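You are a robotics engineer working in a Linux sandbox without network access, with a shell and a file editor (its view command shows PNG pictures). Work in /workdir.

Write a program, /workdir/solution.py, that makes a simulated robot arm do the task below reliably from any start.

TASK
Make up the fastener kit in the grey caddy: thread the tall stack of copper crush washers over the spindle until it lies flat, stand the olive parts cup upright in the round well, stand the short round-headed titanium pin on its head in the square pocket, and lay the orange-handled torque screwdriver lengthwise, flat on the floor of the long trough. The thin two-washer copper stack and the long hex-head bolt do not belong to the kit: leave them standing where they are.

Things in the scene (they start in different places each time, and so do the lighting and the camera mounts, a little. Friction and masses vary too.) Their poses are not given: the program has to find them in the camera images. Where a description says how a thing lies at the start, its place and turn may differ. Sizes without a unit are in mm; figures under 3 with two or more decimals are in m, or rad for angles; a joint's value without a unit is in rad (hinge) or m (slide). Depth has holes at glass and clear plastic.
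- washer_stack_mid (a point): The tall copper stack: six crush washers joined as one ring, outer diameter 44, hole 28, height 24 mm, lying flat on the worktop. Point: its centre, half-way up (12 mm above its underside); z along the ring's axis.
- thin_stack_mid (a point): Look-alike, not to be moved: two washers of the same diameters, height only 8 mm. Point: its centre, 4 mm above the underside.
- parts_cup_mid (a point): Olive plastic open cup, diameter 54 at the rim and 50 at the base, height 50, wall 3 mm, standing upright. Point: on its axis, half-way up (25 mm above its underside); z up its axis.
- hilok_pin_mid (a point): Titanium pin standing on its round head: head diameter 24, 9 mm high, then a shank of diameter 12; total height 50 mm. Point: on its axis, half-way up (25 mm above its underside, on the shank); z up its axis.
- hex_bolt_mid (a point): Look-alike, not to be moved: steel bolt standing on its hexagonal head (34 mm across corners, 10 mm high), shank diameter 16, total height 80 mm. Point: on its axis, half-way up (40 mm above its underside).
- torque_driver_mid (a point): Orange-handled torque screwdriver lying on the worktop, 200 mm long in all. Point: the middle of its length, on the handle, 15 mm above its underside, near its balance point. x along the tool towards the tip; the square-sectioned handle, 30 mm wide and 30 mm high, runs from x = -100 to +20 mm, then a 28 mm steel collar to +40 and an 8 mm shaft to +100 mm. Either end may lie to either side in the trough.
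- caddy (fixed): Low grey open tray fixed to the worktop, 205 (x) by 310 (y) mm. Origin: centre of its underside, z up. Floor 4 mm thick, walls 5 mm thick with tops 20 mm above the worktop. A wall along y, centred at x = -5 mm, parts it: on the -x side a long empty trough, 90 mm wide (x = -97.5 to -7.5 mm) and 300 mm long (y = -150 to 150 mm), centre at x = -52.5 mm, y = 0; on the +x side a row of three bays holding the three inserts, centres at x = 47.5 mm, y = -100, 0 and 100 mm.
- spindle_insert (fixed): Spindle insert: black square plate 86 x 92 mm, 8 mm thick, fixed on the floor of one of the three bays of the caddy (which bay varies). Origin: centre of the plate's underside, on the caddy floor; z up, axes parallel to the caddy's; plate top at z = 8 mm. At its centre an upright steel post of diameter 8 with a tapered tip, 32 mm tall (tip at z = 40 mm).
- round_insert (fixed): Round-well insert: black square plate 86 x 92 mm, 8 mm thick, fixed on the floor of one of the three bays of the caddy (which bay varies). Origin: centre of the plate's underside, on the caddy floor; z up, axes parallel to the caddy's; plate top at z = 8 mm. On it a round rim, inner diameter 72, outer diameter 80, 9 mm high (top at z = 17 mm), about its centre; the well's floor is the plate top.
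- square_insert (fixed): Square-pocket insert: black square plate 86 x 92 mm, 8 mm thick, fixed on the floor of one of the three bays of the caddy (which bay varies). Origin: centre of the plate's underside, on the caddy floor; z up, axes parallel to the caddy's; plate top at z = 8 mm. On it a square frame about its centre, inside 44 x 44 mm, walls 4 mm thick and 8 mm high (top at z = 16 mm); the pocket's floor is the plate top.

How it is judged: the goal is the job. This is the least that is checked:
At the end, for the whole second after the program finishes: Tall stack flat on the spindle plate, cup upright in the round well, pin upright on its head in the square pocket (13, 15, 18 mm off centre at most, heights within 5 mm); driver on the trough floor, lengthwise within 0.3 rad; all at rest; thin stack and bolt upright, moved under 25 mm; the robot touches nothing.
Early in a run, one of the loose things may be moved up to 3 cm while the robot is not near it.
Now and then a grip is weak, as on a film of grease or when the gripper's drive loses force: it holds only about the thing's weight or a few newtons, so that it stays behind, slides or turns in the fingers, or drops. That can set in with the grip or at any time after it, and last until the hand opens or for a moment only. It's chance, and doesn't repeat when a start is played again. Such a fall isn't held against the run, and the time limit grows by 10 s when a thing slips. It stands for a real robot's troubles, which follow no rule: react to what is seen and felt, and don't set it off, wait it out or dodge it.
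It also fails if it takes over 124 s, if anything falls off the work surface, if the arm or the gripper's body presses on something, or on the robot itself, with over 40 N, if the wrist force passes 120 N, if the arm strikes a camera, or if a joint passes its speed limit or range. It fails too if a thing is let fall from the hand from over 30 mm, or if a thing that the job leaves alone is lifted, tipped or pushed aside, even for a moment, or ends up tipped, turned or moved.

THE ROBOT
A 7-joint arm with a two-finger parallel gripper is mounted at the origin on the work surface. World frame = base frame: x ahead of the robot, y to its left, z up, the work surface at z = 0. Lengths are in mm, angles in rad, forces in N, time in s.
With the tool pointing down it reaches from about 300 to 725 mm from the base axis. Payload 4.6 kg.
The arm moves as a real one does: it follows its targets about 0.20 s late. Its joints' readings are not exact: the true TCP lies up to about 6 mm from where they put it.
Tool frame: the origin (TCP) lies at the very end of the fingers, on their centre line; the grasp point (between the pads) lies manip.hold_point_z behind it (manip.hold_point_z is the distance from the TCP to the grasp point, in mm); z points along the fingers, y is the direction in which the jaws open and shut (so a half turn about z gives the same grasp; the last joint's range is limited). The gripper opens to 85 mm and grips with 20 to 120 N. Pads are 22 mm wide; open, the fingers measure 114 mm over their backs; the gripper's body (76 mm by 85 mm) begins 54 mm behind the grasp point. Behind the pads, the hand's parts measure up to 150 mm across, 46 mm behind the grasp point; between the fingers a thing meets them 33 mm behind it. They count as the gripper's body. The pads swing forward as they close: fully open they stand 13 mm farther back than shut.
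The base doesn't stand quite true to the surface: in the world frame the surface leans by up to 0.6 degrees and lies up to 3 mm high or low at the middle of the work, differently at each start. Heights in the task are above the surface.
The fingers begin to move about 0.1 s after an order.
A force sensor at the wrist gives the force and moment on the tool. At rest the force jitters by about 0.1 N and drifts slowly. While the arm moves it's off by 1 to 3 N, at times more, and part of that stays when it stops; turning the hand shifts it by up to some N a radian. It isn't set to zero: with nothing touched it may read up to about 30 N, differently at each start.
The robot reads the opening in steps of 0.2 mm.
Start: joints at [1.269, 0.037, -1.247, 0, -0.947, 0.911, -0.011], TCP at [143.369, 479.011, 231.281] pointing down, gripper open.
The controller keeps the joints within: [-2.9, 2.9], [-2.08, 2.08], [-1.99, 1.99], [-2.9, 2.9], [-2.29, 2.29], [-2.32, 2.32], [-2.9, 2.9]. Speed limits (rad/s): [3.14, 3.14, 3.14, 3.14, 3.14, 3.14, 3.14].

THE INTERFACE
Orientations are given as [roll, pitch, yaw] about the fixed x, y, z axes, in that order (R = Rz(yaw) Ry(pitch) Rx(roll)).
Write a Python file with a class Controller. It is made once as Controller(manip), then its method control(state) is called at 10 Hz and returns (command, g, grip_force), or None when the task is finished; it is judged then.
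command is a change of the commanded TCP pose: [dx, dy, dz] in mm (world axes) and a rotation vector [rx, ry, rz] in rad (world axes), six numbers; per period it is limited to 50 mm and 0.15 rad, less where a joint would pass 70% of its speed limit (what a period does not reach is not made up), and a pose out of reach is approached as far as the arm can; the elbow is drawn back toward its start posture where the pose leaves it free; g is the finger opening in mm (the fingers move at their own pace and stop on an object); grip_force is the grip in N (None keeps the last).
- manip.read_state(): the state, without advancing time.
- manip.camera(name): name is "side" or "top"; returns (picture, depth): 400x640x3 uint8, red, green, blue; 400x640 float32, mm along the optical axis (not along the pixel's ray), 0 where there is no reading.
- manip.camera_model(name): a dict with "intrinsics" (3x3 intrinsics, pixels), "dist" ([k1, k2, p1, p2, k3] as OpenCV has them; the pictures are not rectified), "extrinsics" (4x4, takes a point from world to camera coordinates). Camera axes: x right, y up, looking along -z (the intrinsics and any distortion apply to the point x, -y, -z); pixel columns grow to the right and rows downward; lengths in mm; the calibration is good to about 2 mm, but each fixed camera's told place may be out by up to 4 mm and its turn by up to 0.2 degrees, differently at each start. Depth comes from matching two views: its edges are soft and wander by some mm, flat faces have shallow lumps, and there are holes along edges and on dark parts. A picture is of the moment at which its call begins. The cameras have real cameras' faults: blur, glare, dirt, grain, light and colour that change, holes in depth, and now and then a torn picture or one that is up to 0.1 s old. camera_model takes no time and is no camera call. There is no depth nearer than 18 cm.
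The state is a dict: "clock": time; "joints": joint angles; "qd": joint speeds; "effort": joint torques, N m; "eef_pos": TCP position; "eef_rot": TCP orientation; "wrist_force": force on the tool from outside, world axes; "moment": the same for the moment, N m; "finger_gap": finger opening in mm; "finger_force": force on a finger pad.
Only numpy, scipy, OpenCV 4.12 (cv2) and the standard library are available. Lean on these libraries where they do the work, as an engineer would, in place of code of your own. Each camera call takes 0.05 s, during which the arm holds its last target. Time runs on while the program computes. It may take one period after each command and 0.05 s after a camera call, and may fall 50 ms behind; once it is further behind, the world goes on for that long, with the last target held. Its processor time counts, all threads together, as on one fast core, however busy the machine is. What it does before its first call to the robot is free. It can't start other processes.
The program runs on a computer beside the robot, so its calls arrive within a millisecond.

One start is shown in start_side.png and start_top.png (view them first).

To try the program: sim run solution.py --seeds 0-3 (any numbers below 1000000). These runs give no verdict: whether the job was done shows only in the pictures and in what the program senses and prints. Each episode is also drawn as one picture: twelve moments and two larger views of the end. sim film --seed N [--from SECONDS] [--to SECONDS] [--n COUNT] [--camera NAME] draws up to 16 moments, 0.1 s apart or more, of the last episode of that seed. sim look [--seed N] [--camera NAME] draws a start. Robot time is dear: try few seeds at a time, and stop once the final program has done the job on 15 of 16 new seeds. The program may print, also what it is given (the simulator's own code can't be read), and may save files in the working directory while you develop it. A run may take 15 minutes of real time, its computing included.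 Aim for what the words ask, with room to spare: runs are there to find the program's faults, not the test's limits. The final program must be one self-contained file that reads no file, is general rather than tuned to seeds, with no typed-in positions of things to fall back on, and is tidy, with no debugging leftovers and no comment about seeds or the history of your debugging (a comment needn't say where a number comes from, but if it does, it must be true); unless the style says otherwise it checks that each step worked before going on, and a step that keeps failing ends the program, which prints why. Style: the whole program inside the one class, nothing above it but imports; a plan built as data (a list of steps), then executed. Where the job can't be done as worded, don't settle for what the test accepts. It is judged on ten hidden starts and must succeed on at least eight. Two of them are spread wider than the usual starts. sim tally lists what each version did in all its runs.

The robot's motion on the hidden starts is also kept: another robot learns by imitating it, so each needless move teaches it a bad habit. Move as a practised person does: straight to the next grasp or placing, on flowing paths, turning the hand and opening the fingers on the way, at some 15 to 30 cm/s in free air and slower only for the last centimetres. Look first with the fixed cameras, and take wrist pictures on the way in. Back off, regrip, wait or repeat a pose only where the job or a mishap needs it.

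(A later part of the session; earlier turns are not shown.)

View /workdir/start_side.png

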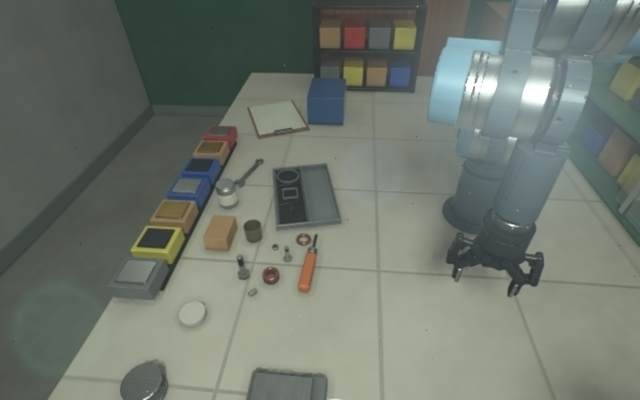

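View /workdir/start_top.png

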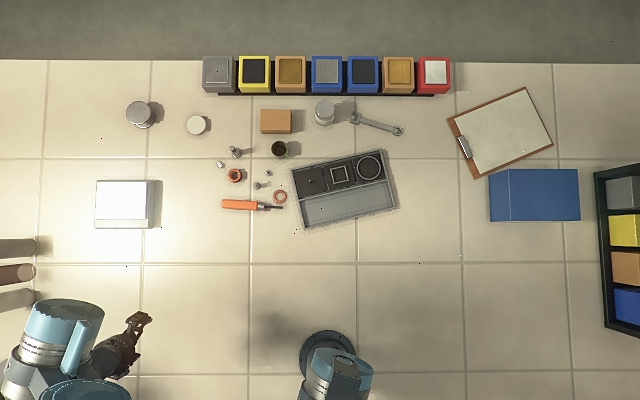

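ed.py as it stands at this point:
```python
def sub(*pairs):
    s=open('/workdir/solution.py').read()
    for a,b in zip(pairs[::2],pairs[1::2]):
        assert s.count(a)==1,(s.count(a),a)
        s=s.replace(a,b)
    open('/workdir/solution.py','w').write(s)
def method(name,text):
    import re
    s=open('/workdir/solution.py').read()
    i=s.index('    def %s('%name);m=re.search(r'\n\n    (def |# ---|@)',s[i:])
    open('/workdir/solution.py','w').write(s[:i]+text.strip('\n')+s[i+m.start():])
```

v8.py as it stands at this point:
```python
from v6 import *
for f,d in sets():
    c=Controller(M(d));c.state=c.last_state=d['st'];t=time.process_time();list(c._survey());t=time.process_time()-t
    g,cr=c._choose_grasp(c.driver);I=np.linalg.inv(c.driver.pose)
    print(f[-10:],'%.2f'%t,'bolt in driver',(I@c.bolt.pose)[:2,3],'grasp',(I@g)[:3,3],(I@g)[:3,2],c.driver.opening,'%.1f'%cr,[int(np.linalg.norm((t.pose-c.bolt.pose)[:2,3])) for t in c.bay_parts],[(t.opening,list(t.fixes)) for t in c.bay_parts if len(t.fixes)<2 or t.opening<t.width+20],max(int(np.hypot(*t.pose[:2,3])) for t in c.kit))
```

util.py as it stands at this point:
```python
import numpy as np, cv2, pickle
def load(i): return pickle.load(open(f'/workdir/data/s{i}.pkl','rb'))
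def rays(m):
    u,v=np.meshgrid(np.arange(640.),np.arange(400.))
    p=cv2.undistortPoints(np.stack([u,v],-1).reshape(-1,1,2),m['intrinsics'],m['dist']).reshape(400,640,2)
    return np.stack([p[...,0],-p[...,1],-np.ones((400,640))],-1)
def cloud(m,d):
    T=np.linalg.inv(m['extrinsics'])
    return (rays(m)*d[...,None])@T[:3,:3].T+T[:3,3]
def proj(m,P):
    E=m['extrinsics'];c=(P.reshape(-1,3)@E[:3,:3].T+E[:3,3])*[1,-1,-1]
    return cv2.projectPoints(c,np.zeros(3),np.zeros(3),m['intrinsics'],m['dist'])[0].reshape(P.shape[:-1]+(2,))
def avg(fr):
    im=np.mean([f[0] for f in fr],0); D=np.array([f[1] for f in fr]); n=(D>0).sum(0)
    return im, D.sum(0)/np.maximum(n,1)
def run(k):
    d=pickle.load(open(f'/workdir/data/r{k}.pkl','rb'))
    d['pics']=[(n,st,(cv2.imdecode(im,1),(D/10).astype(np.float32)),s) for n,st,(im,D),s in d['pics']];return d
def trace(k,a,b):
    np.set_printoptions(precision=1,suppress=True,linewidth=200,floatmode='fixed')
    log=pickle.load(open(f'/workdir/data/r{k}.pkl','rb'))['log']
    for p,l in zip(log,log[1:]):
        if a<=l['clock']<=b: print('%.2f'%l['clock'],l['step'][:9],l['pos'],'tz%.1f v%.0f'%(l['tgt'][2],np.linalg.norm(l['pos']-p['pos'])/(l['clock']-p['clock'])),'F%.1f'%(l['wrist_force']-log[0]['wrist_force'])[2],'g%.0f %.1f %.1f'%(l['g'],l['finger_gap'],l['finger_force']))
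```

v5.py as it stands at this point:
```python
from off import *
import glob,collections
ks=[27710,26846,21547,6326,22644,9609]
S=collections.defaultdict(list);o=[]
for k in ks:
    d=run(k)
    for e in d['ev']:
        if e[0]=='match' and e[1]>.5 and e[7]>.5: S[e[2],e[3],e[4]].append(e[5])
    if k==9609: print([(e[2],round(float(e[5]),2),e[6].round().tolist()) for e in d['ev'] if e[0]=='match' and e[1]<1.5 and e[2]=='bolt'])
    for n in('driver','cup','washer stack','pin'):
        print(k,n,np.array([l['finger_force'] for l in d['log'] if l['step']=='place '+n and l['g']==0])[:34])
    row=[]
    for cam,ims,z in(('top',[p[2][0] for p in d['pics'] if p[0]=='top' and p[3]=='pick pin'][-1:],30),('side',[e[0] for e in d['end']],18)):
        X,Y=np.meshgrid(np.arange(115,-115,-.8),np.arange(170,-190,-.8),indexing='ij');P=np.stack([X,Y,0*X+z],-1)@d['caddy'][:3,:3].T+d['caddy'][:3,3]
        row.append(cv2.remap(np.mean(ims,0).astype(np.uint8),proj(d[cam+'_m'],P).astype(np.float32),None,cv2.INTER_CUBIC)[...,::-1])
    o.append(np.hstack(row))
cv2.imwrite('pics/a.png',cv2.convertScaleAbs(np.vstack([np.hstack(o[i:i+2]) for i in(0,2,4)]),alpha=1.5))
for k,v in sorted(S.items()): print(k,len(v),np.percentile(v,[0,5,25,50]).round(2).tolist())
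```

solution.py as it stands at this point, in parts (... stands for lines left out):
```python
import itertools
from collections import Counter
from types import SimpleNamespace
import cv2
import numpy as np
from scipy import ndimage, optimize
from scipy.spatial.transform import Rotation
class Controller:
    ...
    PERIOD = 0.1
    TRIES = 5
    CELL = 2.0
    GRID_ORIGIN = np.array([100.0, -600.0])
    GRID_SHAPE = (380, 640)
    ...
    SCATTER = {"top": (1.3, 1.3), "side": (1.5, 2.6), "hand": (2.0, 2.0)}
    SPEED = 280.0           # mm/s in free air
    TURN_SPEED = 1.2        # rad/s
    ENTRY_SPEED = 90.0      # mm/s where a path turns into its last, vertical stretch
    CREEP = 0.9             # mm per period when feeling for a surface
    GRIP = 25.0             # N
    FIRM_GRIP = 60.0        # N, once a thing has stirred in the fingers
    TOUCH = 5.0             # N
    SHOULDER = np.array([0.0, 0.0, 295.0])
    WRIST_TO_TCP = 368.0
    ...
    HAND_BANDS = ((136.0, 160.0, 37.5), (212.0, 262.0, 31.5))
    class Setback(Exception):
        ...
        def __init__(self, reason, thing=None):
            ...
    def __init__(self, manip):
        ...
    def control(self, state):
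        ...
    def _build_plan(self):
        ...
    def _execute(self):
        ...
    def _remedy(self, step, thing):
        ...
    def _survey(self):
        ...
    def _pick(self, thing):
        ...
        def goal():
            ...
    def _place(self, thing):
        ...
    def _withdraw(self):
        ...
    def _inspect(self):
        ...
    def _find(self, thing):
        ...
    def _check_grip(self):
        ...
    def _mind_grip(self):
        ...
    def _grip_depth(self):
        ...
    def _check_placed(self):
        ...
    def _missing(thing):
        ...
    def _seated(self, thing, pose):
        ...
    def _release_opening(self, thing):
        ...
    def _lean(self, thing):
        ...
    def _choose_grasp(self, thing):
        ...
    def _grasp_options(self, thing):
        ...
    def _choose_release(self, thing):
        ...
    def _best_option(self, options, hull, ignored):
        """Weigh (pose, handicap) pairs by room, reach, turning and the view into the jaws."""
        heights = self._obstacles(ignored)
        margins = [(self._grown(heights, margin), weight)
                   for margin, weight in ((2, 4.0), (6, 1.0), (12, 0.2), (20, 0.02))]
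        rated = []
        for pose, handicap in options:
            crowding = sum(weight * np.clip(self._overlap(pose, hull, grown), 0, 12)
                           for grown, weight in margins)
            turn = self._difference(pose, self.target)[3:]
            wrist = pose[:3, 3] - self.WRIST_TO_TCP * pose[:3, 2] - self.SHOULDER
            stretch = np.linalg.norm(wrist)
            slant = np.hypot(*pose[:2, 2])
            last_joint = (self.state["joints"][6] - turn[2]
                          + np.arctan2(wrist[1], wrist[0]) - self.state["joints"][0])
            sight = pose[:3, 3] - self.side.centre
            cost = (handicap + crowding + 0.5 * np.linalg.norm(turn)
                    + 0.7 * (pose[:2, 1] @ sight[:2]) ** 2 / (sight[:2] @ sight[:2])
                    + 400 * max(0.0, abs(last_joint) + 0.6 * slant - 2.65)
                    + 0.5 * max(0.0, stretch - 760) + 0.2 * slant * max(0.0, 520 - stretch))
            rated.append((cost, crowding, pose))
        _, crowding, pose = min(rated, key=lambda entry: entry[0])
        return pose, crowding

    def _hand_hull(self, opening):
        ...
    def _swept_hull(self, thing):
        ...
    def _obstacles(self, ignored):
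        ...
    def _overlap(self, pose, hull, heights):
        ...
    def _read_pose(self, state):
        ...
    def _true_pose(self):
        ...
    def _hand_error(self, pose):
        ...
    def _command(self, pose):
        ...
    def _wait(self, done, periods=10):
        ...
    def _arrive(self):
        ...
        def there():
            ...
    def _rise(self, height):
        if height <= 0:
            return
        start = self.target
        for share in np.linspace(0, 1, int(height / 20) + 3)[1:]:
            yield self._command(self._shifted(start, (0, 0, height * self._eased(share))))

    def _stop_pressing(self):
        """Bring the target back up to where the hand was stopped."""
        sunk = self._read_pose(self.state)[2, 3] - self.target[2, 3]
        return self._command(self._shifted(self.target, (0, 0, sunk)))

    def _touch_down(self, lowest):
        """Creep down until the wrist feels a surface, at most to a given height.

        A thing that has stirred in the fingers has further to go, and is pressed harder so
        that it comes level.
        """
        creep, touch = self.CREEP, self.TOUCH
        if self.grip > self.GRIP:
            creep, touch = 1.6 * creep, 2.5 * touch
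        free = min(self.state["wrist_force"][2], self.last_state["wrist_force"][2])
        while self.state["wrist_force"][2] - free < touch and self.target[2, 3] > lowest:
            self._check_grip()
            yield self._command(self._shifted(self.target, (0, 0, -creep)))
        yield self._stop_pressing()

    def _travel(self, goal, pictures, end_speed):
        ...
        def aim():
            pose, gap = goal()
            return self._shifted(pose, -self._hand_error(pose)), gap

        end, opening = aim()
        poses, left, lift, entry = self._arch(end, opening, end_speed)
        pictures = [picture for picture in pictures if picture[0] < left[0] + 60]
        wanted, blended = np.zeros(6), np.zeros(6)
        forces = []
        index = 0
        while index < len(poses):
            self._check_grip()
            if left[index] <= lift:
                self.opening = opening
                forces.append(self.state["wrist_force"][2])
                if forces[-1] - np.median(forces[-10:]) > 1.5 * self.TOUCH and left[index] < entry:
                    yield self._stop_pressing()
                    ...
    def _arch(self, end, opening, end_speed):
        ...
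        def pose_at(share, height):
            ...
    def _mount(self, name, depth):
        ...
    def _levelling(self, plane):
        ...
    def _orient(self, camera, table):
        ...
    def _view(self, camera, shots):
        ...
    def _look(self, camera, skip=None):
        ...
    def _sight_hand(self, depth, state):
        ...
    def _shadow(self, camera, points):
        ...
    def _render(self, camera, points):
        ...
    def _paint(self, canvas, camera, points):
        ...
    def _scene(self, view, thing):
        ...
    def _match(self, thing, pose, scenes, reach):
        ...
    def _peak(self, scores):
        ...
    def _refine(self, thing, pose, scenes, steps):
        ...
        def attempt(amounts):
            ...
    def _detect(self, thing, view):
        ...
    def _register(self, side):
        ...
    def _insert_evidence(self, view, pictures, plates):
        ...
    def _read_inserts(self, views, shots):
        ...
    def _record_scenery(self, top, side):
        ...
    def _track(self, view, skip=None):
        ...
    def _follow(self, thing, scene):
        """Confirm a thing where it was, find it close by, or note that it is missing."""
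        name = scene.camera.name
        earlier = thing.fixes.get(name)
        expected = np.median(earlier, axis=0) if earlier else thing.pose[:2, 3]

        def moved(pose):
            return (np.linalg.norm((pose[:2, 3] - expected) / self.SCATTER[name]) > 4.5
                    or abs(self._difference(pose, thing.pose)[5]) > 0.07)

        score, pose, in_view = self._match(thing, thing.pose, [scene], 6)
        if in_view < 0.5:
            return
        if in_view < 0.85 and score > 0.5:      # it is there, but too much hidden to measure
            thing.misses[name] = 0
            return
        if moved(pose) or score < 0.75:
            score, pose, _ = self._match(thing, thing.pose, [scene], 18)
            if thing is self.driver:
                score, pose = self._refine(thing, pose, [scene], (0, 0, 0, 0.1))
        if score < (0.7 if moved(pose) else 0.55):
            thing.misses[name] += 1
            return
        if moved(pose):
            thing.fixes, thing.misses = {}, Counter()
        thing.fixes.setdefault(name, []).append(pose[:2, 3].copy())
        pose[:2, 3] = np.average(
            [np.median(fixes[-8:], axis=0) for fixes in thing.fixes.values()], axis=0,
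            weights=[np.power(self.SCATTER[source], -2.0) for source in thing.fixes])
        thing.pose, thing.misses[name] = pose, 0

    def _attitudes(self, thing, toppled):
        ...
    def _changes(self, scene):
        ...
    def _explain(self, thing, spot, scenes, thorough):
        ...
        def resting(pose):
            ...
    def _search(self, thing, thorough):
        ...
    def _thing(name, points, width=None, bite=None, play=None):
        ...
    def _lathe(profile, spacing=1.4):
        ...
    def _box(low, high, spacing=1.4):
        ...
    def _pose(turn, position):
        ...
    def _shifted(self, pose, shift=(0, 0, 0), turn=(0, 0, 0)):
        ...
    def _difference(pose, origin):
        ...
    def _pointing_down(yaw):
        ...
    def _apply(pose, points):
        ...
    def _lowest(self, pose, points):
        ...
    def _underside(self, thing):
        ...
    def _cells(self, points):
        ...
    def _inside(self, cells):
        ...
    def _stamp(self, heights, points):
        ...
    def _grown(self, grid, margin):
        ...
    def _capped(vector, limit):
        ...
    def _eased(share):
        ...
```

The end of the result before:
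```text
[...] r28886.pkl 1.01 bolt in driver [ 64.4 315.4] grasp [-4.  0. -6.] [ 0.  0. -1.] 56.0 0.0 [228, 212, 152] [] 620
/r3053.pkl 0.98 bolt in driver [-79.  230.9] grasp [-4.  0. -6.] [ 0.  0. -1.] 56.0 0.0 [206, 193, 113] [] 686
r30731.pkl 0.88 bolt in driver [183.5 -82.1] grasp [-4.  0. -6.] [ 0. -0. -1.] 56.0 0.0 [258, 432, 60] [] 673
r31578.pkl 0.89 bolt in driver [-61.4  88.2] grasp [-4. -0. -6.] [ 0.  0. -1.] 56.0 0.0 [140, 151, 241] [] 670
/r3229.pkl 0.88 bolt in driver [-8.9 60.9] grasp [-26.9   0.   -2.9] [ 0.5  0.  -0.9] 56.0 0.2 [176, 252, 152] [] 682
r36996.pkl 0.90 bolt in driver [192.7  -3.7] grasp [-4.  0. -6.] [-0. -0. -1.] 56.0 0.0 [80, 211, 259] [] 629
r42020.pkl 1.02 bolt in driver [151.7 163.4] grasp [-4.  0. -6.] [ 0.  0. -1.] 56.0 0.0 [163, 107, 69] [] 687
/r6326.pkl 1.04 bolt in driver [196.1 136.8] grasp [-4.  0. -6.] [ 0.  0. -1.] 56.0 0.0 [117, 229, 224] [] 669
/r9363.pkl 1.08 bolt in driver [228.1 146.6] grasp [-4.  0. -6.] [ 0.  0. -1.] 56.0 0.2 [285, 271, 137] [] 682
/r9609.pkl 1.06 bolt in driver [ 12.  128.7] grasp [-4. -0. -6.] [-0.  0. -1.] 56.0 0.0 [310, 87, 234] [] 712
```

```bash
cd /workdir; python3 - <<'E'
from ed import *
sub('''        heights = self._obstacles(ignored)
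        margins''','''        heights = self._obstacles(ignored)
        heights[heights > 25] += 5      # tall things are also given room above
        margins''')
E
cat solution.py devtail.py > dev.py && sim run dev.py --seeds 14-16 && sim run dev.py --seeds 19
```

```text
seed 14: ran (35.6 s, 0.7 s of it while the program computed)
  peaks (forces smoothed over 0.04 s; joint_speed as a share of its limit): {'wrist_N': 28.0, 'joint_speed': 0.21}
  printed:
    11.0 top JUMP driver [3.  5.2] placed
    34.1 s: the kit is complete.
    file 3229 final ('driver', [3.0, -4.1, 0.0]) ('cup', [1.6, -0.2, 0.0]) ('washer stack', [2.3, -1.3, 0.0]) ('pin', [-0.1, -0.1, 0.0])
seed 15: ran (33.11 s, 0.51 s of it while the program computed)
  peaks (forces smoothed over 0.04 s; joint_speed as a share of its limit): {'wrist_N': 26.34, 'joint_speed': 0.2}
  printed:
    1.8 top JUMP cup [-13.3 -23.4] 
    31.7 s: the kit is complete.
    file 28886 final ('driver', [2.3, 0.7, 0.0]) ('cup', [-2.1, 1.8, 0.0]) ('washer stack', [0.0, -1.4, 0.0]) ('pin', [0.1, 0.3, 0.0])
seed 16: ran (35.02 s, 0.52 s of it while the program computed)
  peaks (forces smoothed over 0.04 s; joint_speed as a share of its limit): {'wrist_N': 23.93, 'joint_speed': 0.44}
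  printed:
    6.0 side JUMP washer stack [ 2. 28.] 
    33.6 s: the kit is complete.
    file 42020 final ('driver', [2.8, -2.5, 0.0]) ('cup', [0.5, -0.7, 0.0]) ('washer stack', [0.0, 0.0, 0.0]) ('pin', [1.8, -2.0, 0.0])
seed 14 drawn, picture: /workdir/pics/film_34_14.png
seed 15 drawn, picture: /workdir/pics/film_34_15.png
seed 16 drawn, picture: /workdir/pics/film_34_16.png
3 run
seed 19: ran (36.78 s, 0.88 s of it while the program computed)
  peaks (forces smoothed over 0.04 s; joint_speed as a share of its limit): {'wrist_N': 33.39, 'joint_speed': 0.4}
  printed:
    2.0 side JUMP pin [-33.6   2.9] 
    28.4 side JUMP pin [7.5 0.9] placed
    30.6 top JUMP pin [-6.7 -0.4] placed
    35.3 s: the kit is complete.
    file 9363 final ('driver', [-0.3, -2.1, 0.0]) ('cup', [0.5, -0.6, 0.0]) ('washer stack', [0.6, 0.1, -0.0]) ('pin', [-0.3, 1.8, 0.0])
seed 19 drawn, picture: /workdir/pics/film_35_19.png
1 run
```

```bash
cd /workdir; python3 - <<'E'
from util import *
im=np.full((1000,1700,3),255,np.uint8)
for r,k in enumerate((9363,28886)):
    log=pickle.load(open(f'data/r{k}.pkl','rb'))['log'];t=np.array([l['clock'] for l in log]);p=np.array([l['pos'] for l in log]);y0=r*500
    v=np.r_[0,np.linalg.norm(np.diff(p,axis=0),axis=1)/np.diff(t)];print(k,[(round(float(a),1),round(float(b),2)) for a,b in zip(t,np.diff(t)) if b>.155])
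    for y,c in((v*.8,(0,0,255)),(p[:,2],(255,0,0)),(np.array([l['finger_gap'] for l in log]),(0,150,0)),(np.unwrap([l['eef_rot'][2] for l in log])*60,(0,0,0))):
        cv2.polylines(im,[np.c_[t*47,y0+260-y].astype(np.int32)],False,c,1,cv2.LINE_AA)
    cv2.polylines(im,[np.c_[800-p[:,1]*1.4,y0+495-p[:,2]*1.4].astype(np.int32)],False,(120,0,120),1,cv2.LINE_AA)
cv2.imwrite('pics/a.png',im)
E
sed -n 1,330p solution.py
```

View /workdir/pics/a.png

```text
9363 [(0.1, 1.21), (35.0, 0.25)]
28886 [(0.1, 0.91), (31.4, 0.25)]
import itertools
from collections import Counter
from types import SimpleNamespace

import cv2
import numpy as np
from scipy import ndimage, optimize
from scipy.spatial.transform import Rotation


class Controller:
    """Makes up the fastener kit: driver, cup, washer stack and pin go into the caddy.

    Everything is worked out in the table frame (the world frame levelled onto the
    worktop), in mm; poses are 4x4 matrices. Each depth picture becomes a map of heights
    on a grid over the worktop, and things are found by rendering their models into it.
    The side camera also sights the hand, which shows how far it is from where the joints
    put it. Steps are generators that yield one command per period.
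    """

    PERIOD = 0.1
    TRIES = 5
    CELL = 2.0
    GRID_ORIGIN = np.array([100.0, -600.0])
    GRID_SHAPE = (380, 640)
    # Scatter in x and y of a thing's place, by where the fix comes from.
    SCATTER = {"top": (1.3, 1.3), "side": (1.5, 2.6), "hand": (2.0, 2.0)}

    SPEED = 280.0           # mm/s in free air
    TURN_SPEED = 1.2        # rad/s
    ENTRY_SPEED = 90.0      # mm/s where a path turns into its last, vertical stretch
    CREEP = 0.9             # mm per period when feeling for a surface
    GRIP = 25.0             # N
    FIRM_GRIP = 60.0        # N, once a thing has stirred in the fingers
    TOUCH = 5.0             # N

    SHOULDER = np.array([0.0, 0.0, 295.0])
    WRIST_TO_TCP = 368.0
    # Round parts of the hand: from and to (behind the TCP), radius.
    HAND_BANDS = ((136.0, 160.0, 37.5), (212.0, 262.0, 31.5))

    class Setback(Exception):
        """A step did not work; `thing` is the one that needs another go, if any."""

        def __init__(self, reason, thing=None):
            super().__init__(f"the {thing.name} {reason}" if thing else reason)
            self.thing = thing

    def __init__(self, manip):
        self.manip = manip
        shaft = self._lathe([(14, 20), (14, 40), (4, 40), (4, 100), (0, 100)])[:, [2, 0, 1]]
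        self.driver = self._thing(
            "driver", np.vstack([self._box((-100, -15, -15), (20, 15, 15)), shaft]),
            width=30, bite=6, play=30)
        self.cup = self._thing(
            "cup", self._lathe([(0, -25), (25, -25), (27, 25), (24, 25), (22, -22), (0, -22)]),
            width=54, bite=7, play=12)
        self.stack = self._thing(
            "washer stack", self._lathe([(14, -12), (22, -12), (22, 12), (14, 12), (14, -12)]),
            width=44, bite=5, play=11)
        self.pin = self._thing(
            "pin", self._lathe([(0, -25), (12, -25), (12, -16), (6, -16), (6, 25), (0, 25)]),
            width=12, bite=7, play=12)
        self.bolt = self._thing(
            "bolt", self._lathe([(0, -40), (16, -40), (16, -30), (8, -30), (8, 40), (0, 40)]))
        self.bay_parts = [self.cup, self.stack, self.pin]
        self.kit = [self.driver] + self.bay_parts
        self.caddy = self._thing("caddy", np.vstack(
            [self._box((-102.5, -155, 4), (102.5, 155, 4))]
            + [self._box((x - 2.5, -155, 0), (x + 2.5, 155, 20)) for x in (-100, -5, 100)]
            + [self._box((-102.5, y - 2.5, 0), (102.5, y + 2.5, 20)) for y in (-152.5, 152.5)]
            + [self._box((4.5, y - 46, 12), (90.5, y + 46, 12)) for y in (-100, 0, 100)]))
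        self.cup.insert = self._lathe([(36, 0), (36, 9), (40, 9), (40, 0)])
        self.stack.insert = self._lathe([(4, 0), (4, 28), (0, 32)])
        self.pin.insert = np.vstack(
            [self._box((s - 2, -26, 0), (s + 2, 26, 8)) for s in (-24, 24)]
            + [self._box((-26, s - 2, 0), (26, s + 2, 8)) for s in (-24, 24)])

        self.things = []                # the loose things that are kept track of
        self.top = self.side = None     # the cameras
        self.level = np.eye(4)          # table frame in the world frame
        self.terrain = None             # heights of all that stays put
        self.target = None              # commanded TCP pose
        self.opening = 85.0             # commanded finger opening
        self.grip = self.GRIP           # commanded grip force
        self.pad_force = None           # what the pads felt when the held thing was lifted
        self.held = self.in_hand = None  # the thing in the hand, and its pose there
        self.sightings = []             # x, y, true minus read x, y of the hand, weight
        self.state = self.last_state = None
        self.plan = [(self._survey, None)]
        self.commands = self._execute()

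    def control(self, state):
        self.last_state, self.state = self.state or state, state
        return next(self.commands, None)

    # ------------------------------------------------------------------ the plan

    def _build_plan(self):
        """Pick and place each part, then inspect.

        The driver goes first and the bays are filled from the far end, so that no part
        hides the next one's seat. A part that is hemmed in waits for its neighbours.
        """
        bays = sorted(self.bay_parts,
                      key=lambda thing: -np.linalg.norm(thing.seat[:3, 3] - self.side.centre))
        order = sorted([self.driver] + bays, key=lambda thing: self._choose_grasp(thing)[1] // 10)
        steps = [(action, thing) for thing in order for action in (self._pick, self._place)]
        return steps + [(self._withdraw, None), (self._inspect, None)]

    def _execute(self):
        """Work through the plan, putting a remedy in front of it after a setback."""
        setbacks = Counter()
        while self.plan:
            action, thing = step = self.plan.pop(0)
            try:
                yield from action(thing) if thing else action()
            except self.Setback as setback:
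                label = (setback.thing or self.caddy).name
                setbacks[label] += 1
                if setbacks[label] >= self.TRIES:
                    print(f"Giving up after {self.TRIES} tries: {setback}.")
                    return
                print(f"{self.state['clock']:.1f} s: {setback}; trying again.")
                self.plan[:0] = self._remedy(step, setback.thing)
        print(f"{self.state['clock']:.1f} s: the kit is complete.")

    def _remedy(self, step, thing):
        """The steps that replace a failed one."""
        if thing is None or thing is self.held:
            return [step]
        thing.placed = False
        redo = [(self._find, thing), (self._pick, thing), (self._place, thing)]
        if step in redo:
            return redo[:redo.index(step) + 1]
        if step == (self._inspect, None):
            redo.append((self._withdraw, None))
        return redo + [step]

    # ------------------------------------------------------------------ the steps

    def _survey(self):
        """Find the worktop, the caddy and the loose things, and lay out the plan."""
        yield np.zeros(6), self.opening, self.grip
        shots = {name: [self.manip.camera(name) for _ in range(3)] for name in ("top", "side")}
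        self.top, self.side = (self._mount(name, shots[name][0][1]) for name in shots)
        self.level = self._levelling((self.top.plane + self.side.plane) / 2)
        self.target = self._read_pose(self.state)
        top, side = (self._view(c, shots[c.name]) for c in (self.top, self.side))
        self.things = []
        for thing in [self.caddy] + self.kit + [self.bolt]:
            thing.pose = self._detect(thing, top)
            if thing.pose is None and thing is not self.bolt:
                raise self.Setback(f"no {thing.name} is to be seen")
            if thing.pose is not None and thing is not self.caddy:
                self.things.append(thing)
        self._register(side)
        top = self._view(self.top, shots["top"])
        self._read_inserts((top, side), shots)
        self._record_scenery(top, side)
        self._track(side)
        self.plan = self._build_plan()

    def _pick(self, thing):
        """Reach for a thing, following it if it has been moved, and close on it."""
        if thing.placed:
            return
        self.grip, self.pad_force = self.GRIP, None
        grasp, _ = self._choose_grasp(thing)
        planned = thing.pose.copy()
        # Fingertips that have to come close to a surface go the last stretch by feel.
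        room = -self._overlap(grasp, self._swept_hull(thing),
                              self._grown(self._obstacles(thing), 4))
        by_feel = min(10 - room, 20) if room < 4 else 0

        def goal():
            nonlocal grasp, planned
            self._check_placed()
            if self._missing(thing):
                raise self.Setback("is not where it was", thing)
            change = self._difference(thing.pose, planned)
            moved = np.linalg.norm(change[:3]) > 4 or abs(change[5]) > 0.05
            grasp = self._choose_grasp(thing)[0] if moved else self._shifted(grasp, change[:3])
            planned = thing.pose.copy()
            return self._shifted(grasp, (0, 0, by_feel)), thing.opening

        pictures = [(260, self.side), (200, self.top), (120, self.side), (50, self.side)]
        touched = yield from self._travel(goal, pictures, 15 if by_feel else 45)
        if touched and self.target[2, 3] > grasp[2, 3] + 10:
            raise self.Setback("could not be reached: the fingers met something", thing)
        to_the_floor = self._lowest(grasp, self._hand_hull(thing.width)) < self._underside(thing) + 3
        if by_feel and not touched:
            yield from self._touch_down(grasp[2, 3] - (10 if to_the_floor else 4))
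        if by_feel or touched:
            yield self._command(self._shifted(self.target, (0, 0, 2)))
        yield from self._arrive()

        self.opening = 0.0
        for camera in (self.side, self.top):
            yield self._command(self.target)
            self._look(camera, skip=thing)
        yield from self._wait(lambda: self.state["finger_force"] > self.GRIP / 2 or abs(
            self.state["finger_gap"] - self.last_state["finger_gap"]) < 0.5)
        if not thing.width - 7 < self.state["finger_gap"] < thing.width + 14:
            self.opening = thing.opening
            yield from self._wait(lambda: self.state["finger_gap"] > self.opening - 3)
            raise self.Setback("was not caught between the fingers", thing)
        hand = self._true_pose()
        if to_the_floor and hand[2, 3] < grasp[2, 3] + 4:
            hand[2, 3] = grasp[2, 3]
        self.held, self.in_hand = thing, np.linalg.inv(hand) @ thing.pose
        self.in_hand[1, 3] = 0.0        # the jaws centre it

    def _place(self, thing):
        """Carry the held thing to its seat, set it down by feel and let go."""
        if thing.placed:
            return
        release = self._choose_release(thing)
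        hover = self._shifted(release, (0, 0, 8 if thing.fallen else 3))
        pictures = [(110, self.side), (60, self.side)]
        if not (yield from self._travel(lambda: (hover, 0.0), pictures, 14)):
            yield from self._touch_down(release[2, 3] - 8)
        self._check_grip()
        self.grip, self.pad_force = self.GRIP, None
        if self._true_pose()[2, 3] > release[2, 3] + self._grip_depth() + 2:
            yield from self._rise(25)
            raise self.Setback("did not go down into its seat", thing)
        self.opening = self._release_opening(thing)
        for camera in (self.side, self.top):
            yield self._command(self.target)
            self._look(camera)
        if not (yield from self._wait(lambda: self.state["finger_gap"] > self.opening - 6)):
            raise self.Setback("was not let go: the fingers did not open", thing)
        thing.pose, self.held = release @ self.in_hand, None
        thing.placed, thing.misses = True, Counter()
        thing.fixes = {"hand": [thing.pose[:2, 3].copy()]}

    def _withdraw(self):
        """Lift the hand clear of the kit."""
        yield from self._rise(100)
        yield from self._arrive()

    def _inspect(self):
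        """Make sure that every part has been seen in its seat."""
        self._look(self.side)
        self._look(self.top)
        self._look(self.side)
        for thing in self.kit:
            witnesses = ("top",) if thing.fallen else ("top", "side")
            if not any(thing.misses.get(name) == 0 for name in witnesses):
                raise self.Setback("has not been seen in its seat", thing)
        self._check_placed()
        yield self._command(self.target)

    def _find(self, thing):
        """Find a thing after a mishap, moving the arm out of the way only if need be."""
        spot = thing.pose[:2, 3].copy()
        yield from self._rise(85 - self.target[2, 3])
        self.opening = thing.opening
        yield from self._arrive()
        if self._search(thing, thorough=False):
            return
        for swing in (-0.7, 0.8):
            bearing = np.clip(np.arctan2(spot[1], spot[0]) + swing, -1.15, 1.3)
            yaw = bearing - np.clip(self.state["joints"][6], -1.8, 1.8)
            aside = self._pose(self._pointing_down(yaw),
                               (420 * np.cos(bearing), 420 * np.sin(bearing), 170))
            yield from self._travel(lambda: (aside, thing.opening), [], 80)
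            yield from self._arrive()
            if self._search(thing, thorough=True):
                return
        raise self.Setback("cannot be found", thing)

    def _check_grip(self):
        if self.held and self.state["finger_gap"] < self.held.width - 8:
            thing, self.held = self.held, None
            carried = self._true_pose() @ self.in_hand
            thing.pose = self._pose(carried[:3, :3], (*carried[:2, 3], thing.pose[2, 3]))
            raise self.Setback("slipped out of the fingers", thing)

    def _mind_grip(self):
        """Squeeze harder if the force on the pads changes while a thing is carried."""
        force = self.state["finger_force"]
        if self.pad_force is None:
            self.pad_force = np.clip(force, self.GRIP - 0.5, self.GRIP + 1.5)
        if abs(force - self.pad_force) > 1.3:
            self.grip = self.FIRM_GRIP

    def _grip_depth(self):
        """How far the held thing reaches in between the fingers."""
        return -self._lowest(self.in_hand, self.held.points[::23]) if self.held else 0.0

    def _check_placed(self):
        for thing in self.kit:
            if thing.placed and (self._missing(thing) or not self._seated(thing, thing.pose)):
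                raise self.Setback("is not in its seat", thing)

    @staticmethod
    def _missing(thing):
        return any(count > 1 for count in thing.misses.values())

    def _seated(self, thing, pose):
        error = np.linalg.inv(thing.seat) @ pose
        if thing is self.driver:
            within = abs(error[1, 3]) < thing.play and abs(error[0, 3]) < 52
            true = abs(error[1, 0]) < 0.22 and abs(error[2, 0]) < 0.06
        else:
            within = np.hypot(*error[:2, 3]) < thing.play
            true = error[2, 2] > np.cos(0.1)
        return within and true and abs(error[2, 3]) < 4.5

    # ------------------------------------------------------------------ grasps

    def _release_opening(self, thing):
        return max(thing.width, self.state["finger_gap"]) + 13.0

    def _lean(self, thing):
        """Rotation vector that took a thing from its proper attitude to its present one."""
        up = thing.pose[:3, 2]
        if thing is self.driver:
            along = thing.pose[:3, 0]
            up = np.array([0, 0, 1.0]) - along * along[2]
        return Rotation.align_vectors(up, (0, 0, 1))[0].as_rotvec()

    def _choose_grasp(self, thing):
        """The best TCP pose for gripping a thing, and how crowded it is there.

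        Also settles how wide the fingers open for it: less where there is little room.
        """
        options = list(self._grasp_options(thing))
```

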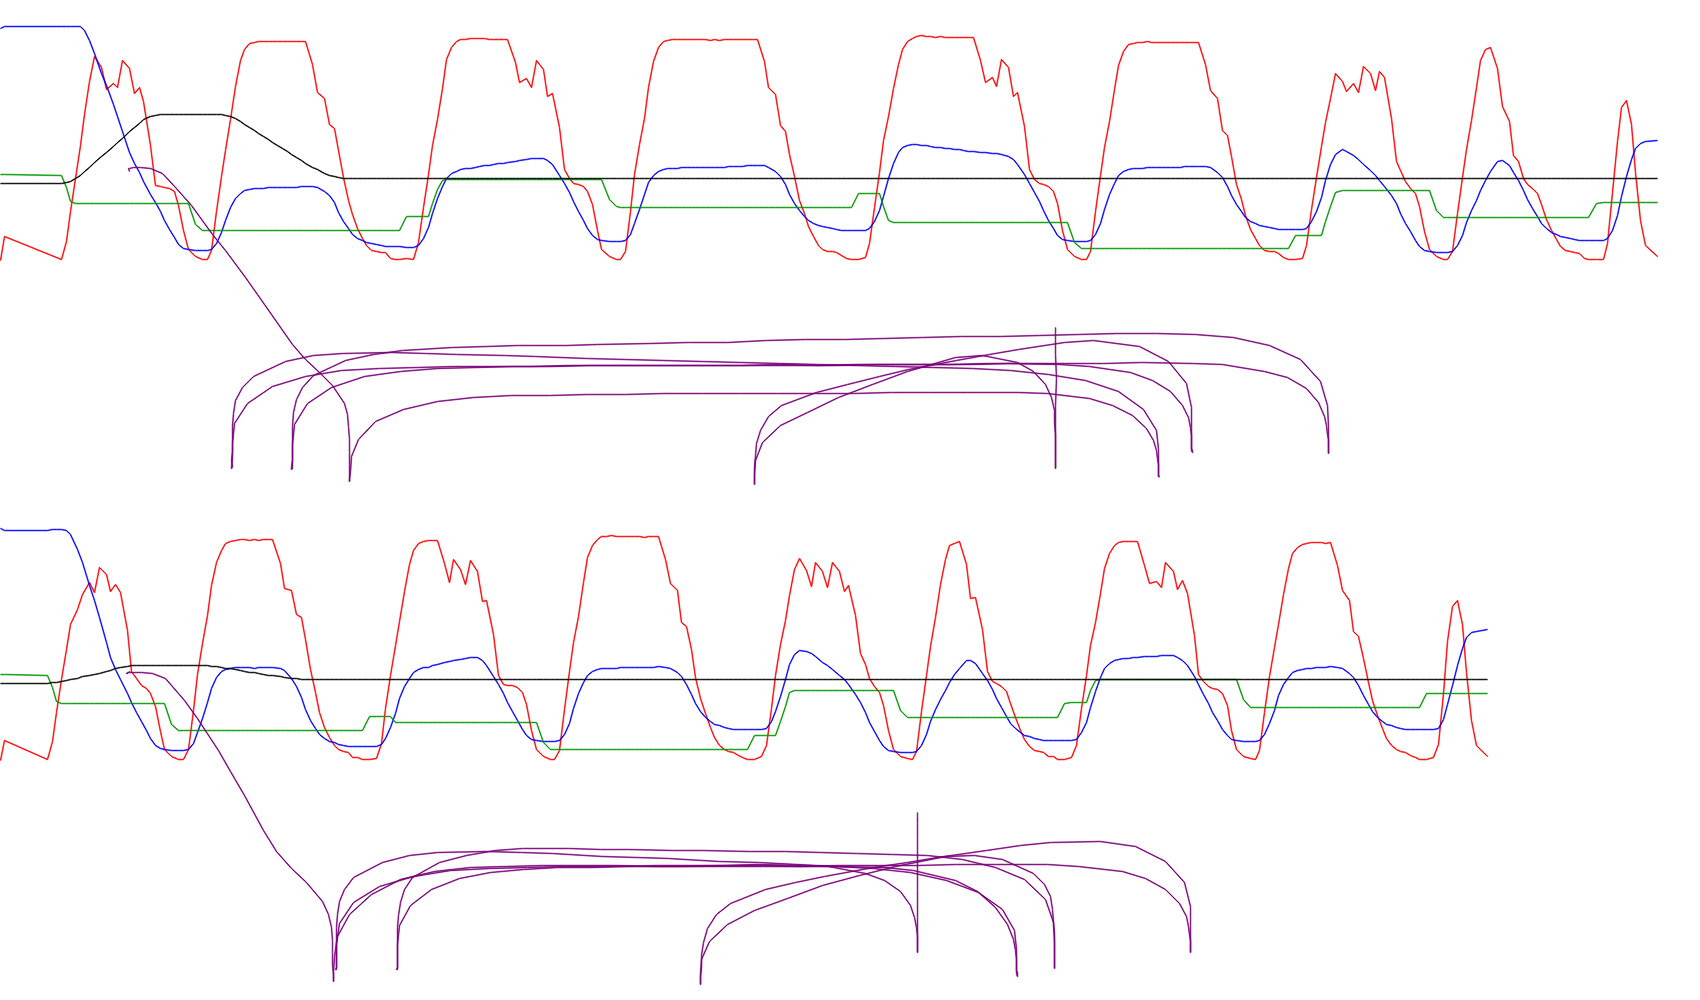

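```bash
cd /workdir; python3 - <<'E'
from util import *
import glob
for f in sorted(glob.glob('data/r*.pkl')):
    try: d=pickle.load(open(f,'rb'))
    except Exception: continue
    log=d['log'];T=np.array([l['clock'] for l in log]);P=np.array([l['pos'] for l in log])
    t1=[l['clock'] for l in log if l['step']=='place driver']
    if not t1: continue
    print(f,[(round(e[1],1),e[3][0],round(float(e[7]),2),int(np.linalg.norm(P[T.searchsorted(e[1])]-[*e[6],15]))) for e in d['ev'] if e[0]=='match' and e[2]=='driver' and .5<e[1]<min(t1[0],5)])
E
```

```text
data/r11920.pkl [(2.5, 's', 0.94, 302), (2.7, 't', 1.0, 242), (3.0, 's', 0.98, 163), (3.5, 's', 0.69, 71)]
data/r21547.pkl [(1.8, 's', 1.0, 272), (2.0, 't', 0.97, 218), (2.4, 's', 0.99, 146), (2.7, 's', 0.68, 84), (3.8, 's', 0.29, 5)]
data/r22644.pkl [(1.7, 's', 1.0, 269), (1.9, 't', 1.0, 219), (2.3, 's', 0.54, 146), (2.6, 's', 0.48, 82), (3.7, 's', 0.23, 8)]
data/r23285.pkl [(1.6, 's', 1.0, 296), (1.9, 't', 1.0, 240), (2.2, 's', 1.0, 163), (2.7, 's', 0.33, 72)]
data/r26846.pkl [(1.9, 's', 1.0, 303), (2.1, 't', 1.0, 241), (2.5, 's', 1.0, 163), (2.8, 's', 0.69, 89), (3.9, 's', 0.24, 7)]
data/r27710.pkl [(1.9, 's', 1.0, 231), (2.1, 't', 1.0, 184), (2.5, 's', 0.98, 119), (2.9, 's', 0.74, 74), (3.9, 's', 0.33, 7)]
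data/r28886.pkl [(1.5, 's', 1.0, 290), (1.8, 't', 1.0, 244), (2.1, 's', 1.0, 164), (2.6, 's', 0.76, 72)]
data/r3053.pkl [(1.5, 's', 1.0, 290), (1.8, 't', 1.0, 243), (2.1, 's', 0.99, 163), (2.6, 's', 0.88, 70)]
data/r30731.pkl [(1.8, 's', 1.0, 296), (2.0, 't', 1.0, 243), (2.4, 's', 0.81, 163), (2.8, 's', 0.52, 72)]
data/r31578.pkl [(1.6, 's', 1.0, 304), (1.9, 't', 1.0, 248), (2.2, 's', 0.99, 169), (2.7, 's', 0.96, 77)]
data/r3229.pkl [(2.6, 's', 0.99, 256), (2.9, 't', 1.0, 203), (3.2, 's', 0.86, 136), (3.8, 's', 0.95, 73)]
data/r36996.pkl [(1.7, 's', 1.0, 304), (2.0, 't', 1.0, 229), (2.3, 's', 0.97, 168), (2.7, 's', 0.54, 77)]
data/r42020.pkl [(2.1, 's', 1.0, 316), (2.5, 't', 1.0, 232), (2.7, 's', 0.71, 175), (3.2, 's', 0.71, 81)]
data/r6326.pkl [(1.5, 's', 1.0, 296), (1.9, 't', 1.0, 212), (2.1, 's', 1.0, 154), (2.5, 's', 0.72, 90), (3.5, 's', 0.72, 5)]
data/r9363.pkl [(2.0, 's', 1.0, 299), (2.3, 't', 1.0, 240), (2.6, 's', 1.0, 161), (3.1, 's', 0.69, 71)]
data/r9609.pkl [(0.7, 't', 1.0, 433), (0.7, 't', 1.0, 382), (0.7, 's', 1.0, 431), (2.4, 's', 1.0, 297), (2.6, 't', 1.0, 238), (3.0, 's', 1.0, 157), (3.3, 's', 0.7, 87), (4.4, 's', 0.67, 6)]
```

```bash
cd /workdir; python3 - <<'E'
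from ed import *
sub('"side": (1.5, 2.6)','"side": (2.0, 2.8)','[scene], 18)','[scene], 21)',
'''        if in_view < 0.85 and score > 0.5:      # it is there, but too much hidden to measure
            thing.misses[name] = 0
''','''        if in_view < 0.85 and score > 0.5 and (thing.placed or not moved(pose)):
            thing.misses[name] = 0      # it is there, but too much hidden to measure
''',
'''        yield from self._rise(100)
''','''        yield from self._rise(125 - self.target[2, 3])
''',
'''        if not (yield from self._travel(lambda: (hover, 0.0), pictures, 14)):
            yield from self._touch_down(release[2, 3] - 8)
''','''        yield from self._travel(lambda: (hover, 0.0), pictures, 14)
        yield from self._touch_down(release[2, 3] - 8)
''',
'release[2, 3] + self._grip_depth() + 2:','release[2, 3] + min(self._grip_depth() + 2, 26):',
'''        free = min(self.state["wrist_force"][2], self.last_state["wrist_force"][2])
        while self.state["wrist_force"][2] - free < touch and self.target[2, 3] > lowest:
''','''        while self._pressure() < touch and self.target[2, 3] > lowest:
''',
'''                if forces[-1] - np.median(forces[-10:]) > 1.5 * self.TOUCH and left[index] < entry:
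''','''                self.free_force = np.median(forces[-10:])
                if self._pressure() > 1.5 * self.TOUCH and left[index] < entry:
''',
'''    def _stop_pressing(self):''','''    def _pressure(self):
        """Upward force on the hand, over what the wrist last read in free air."""
        return self.state["wrist_force"][2] - self.free_force

    def _stop_pressing(self):''',
'''        self.held = self.in_hand = None  # the thing in the hand, and its pose there
''','''        self.free_force = 0.0           # the wrist's upward reading in free air
        self.held = None                # the thing in the hand
        self.in_hand = None             # its pose in the tool frame
''',
'''        to_the_floor = self._lowest(grasp, self._hand_hull(thing.width)) < self._underside(thing) + 3
''','''        fingertips = self._lowest(grasp, self._hand_hull(thing.width))
        to_the_floor = fingertips < self._underside(thing) + 3
''',
'''        yield from self._arrive()

        self.opening = 0.0
''','''        yield from self._arrive()
        yield from self._close_on(thing)
        hand = self._true_pose()
        if to_the_floor and hand[2, 3] < grasp[2, 3] + 4:
            hand[2, 3] = grasp[2, 3]    # touch tells the height better than the joints do
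        self.held, self.in_hand = thing, np.linalg.inv(hand) @ thing.pose
        self.in_hand[1, 3] = 0.0        # the jaws centre it

    def _close_on(self, thing):
        """Shut the fingers, taking pictures meanwhile, and check what they hold."""
        self.opening = 0.0
''',
'''between the fingers", thing)
        hand = self._true_pose()
        if to_the_floor and hand[2, 3] < grasp[2, 3] + 4:
            hand[2, 3] = grasp[2, 3]
        self.held, self.in_hand = thing, np.linalg.inv(hand) @ thing.pose
        self.in_hand[1, 3] = 0.0        # the jaws centre it
''','''between the fingers", thing)
''',
'''        """Confirm a thing where''','''        """Confirm a thing where''',
'            true = abs(error[1, 0])','            aligned = abs(error[1, 0])','            true = error[2, 2]','            aligned = error[2, 2]','within and true and','within and aligned and')
E
python3 v8.py | tail -2 && time sim run solution.py --seeds 100-107
```

```text
/r9363.pkl 0.89 bolt in driver [227.8 146.4] grasp [-4. -0. -6.] [ 0.  0. -1.] 56.0 0.5 [285, 271, 137] [] 682
/r9609.pkl 0.84 bolt in driver [ 12.1 128.9] grasp [-4.  0. -6.] [-0.  0. -1.] 56.0 0.0 [310, 87, 234] [] 712
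seed 100: ran (33.6 s, 0.55 s of it while the program computed)
  peaks (forces smoothed over 0.04 s; joint_speed as a share of its limit): {'wrist_N': 24.91, 'joint_speed': 0.42}
  printed:
    32.3 s: the kit is complete.
seed 101: ran (38.38 s, 0.72 s of it while the program computed)
  peaks (forces smoothed over 0.04 s; joint_speed as a share of its limit): {'wrist_N': 35.61, 'joint_speed': 0.23}
  printed:
    37.1 s: the kit is complete.
seed 102: ran (36.73 s, 0.68 s of it while the program computed)
  peaks (forces smoothed over 0.04 s; joint_speed as a share of its limit): {'wrist_N': 42.96, 'joint_speed': 0.37}
  printed:
    19.7 s: the washer stack slipped out of the fingers; trying again.
    35.4 s: the kit is complete.
seed 103: ran (32.25 s, 0.6 s of it while the program computed)
  peaks (forces smoothed over 0.04 s; joint_speed as a share of its limit): {'wrist_N': 26.37, 'joint_speed': 0.35}
  printed:
    30.9 s: the kit is complete.
seed 104: ran (34.84 s, 0.59 s of it while the program computed)
  peaks (forces smoothed over 0.04 s; joint_speed as a share of its limit): {'wrist_N': 20.36, 'joint_speed': 0.38}
  printed:
    11.6 s: the cup slipped out of the fingers; trying again.
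    33.5 s: the kit is complete.
seed 105: ran (31.2 s, 0.85 s of it while the program computed)
  peaks (forces smoothed over 0.04 s; joint_speed as a share of its limit): {'wrist_N': 31.83, 'joint_speed': 0.41}
  printed:
    29.9 s: the kit is complete.
seed 106: ran (37.36 s, 0.81 s of it while the program computed)
  peaks (forces smoothed over 0.04 s; joint_speed as a share of its limit): {'wrist_N': 22.7, 'joint_speed': 0.35}
  printed:
    36.1 s: the kit is complete.
seed 107: ran (33.22 s, 0.68 s of it while the program computed)
  peaks (forces smoothed over 0.04 s; joint_speed as a share of its limit): {'wrist_N': 21.61, 'joint_speed': 0.37}
  printed:
    31.9 s: the kit is complete.
seed 100 drawn, picture: /workdir/pics/film_43_100.png
seed 101 drawn, picture: /workdir/pics/film_43_101.png
seed 102 drawn, picture: /workdir/pics/film_43_102.png
seed 103 drawn, picture: /workdir/pics/film_43_103.png
seed 104 drawn, picture: /workdir/pics/film_43_104.png
seed 105 drawn, picture: /workdir/pics/film_43_105.png
seed 106 drawn, picture: /workdir/pics/film_43_106.png
seed 107 drawn, picture: /workdir/pics/film_43_107.png
8 run

real	3m12.644s
user	0m0.033s
sys	0m0.001s
```

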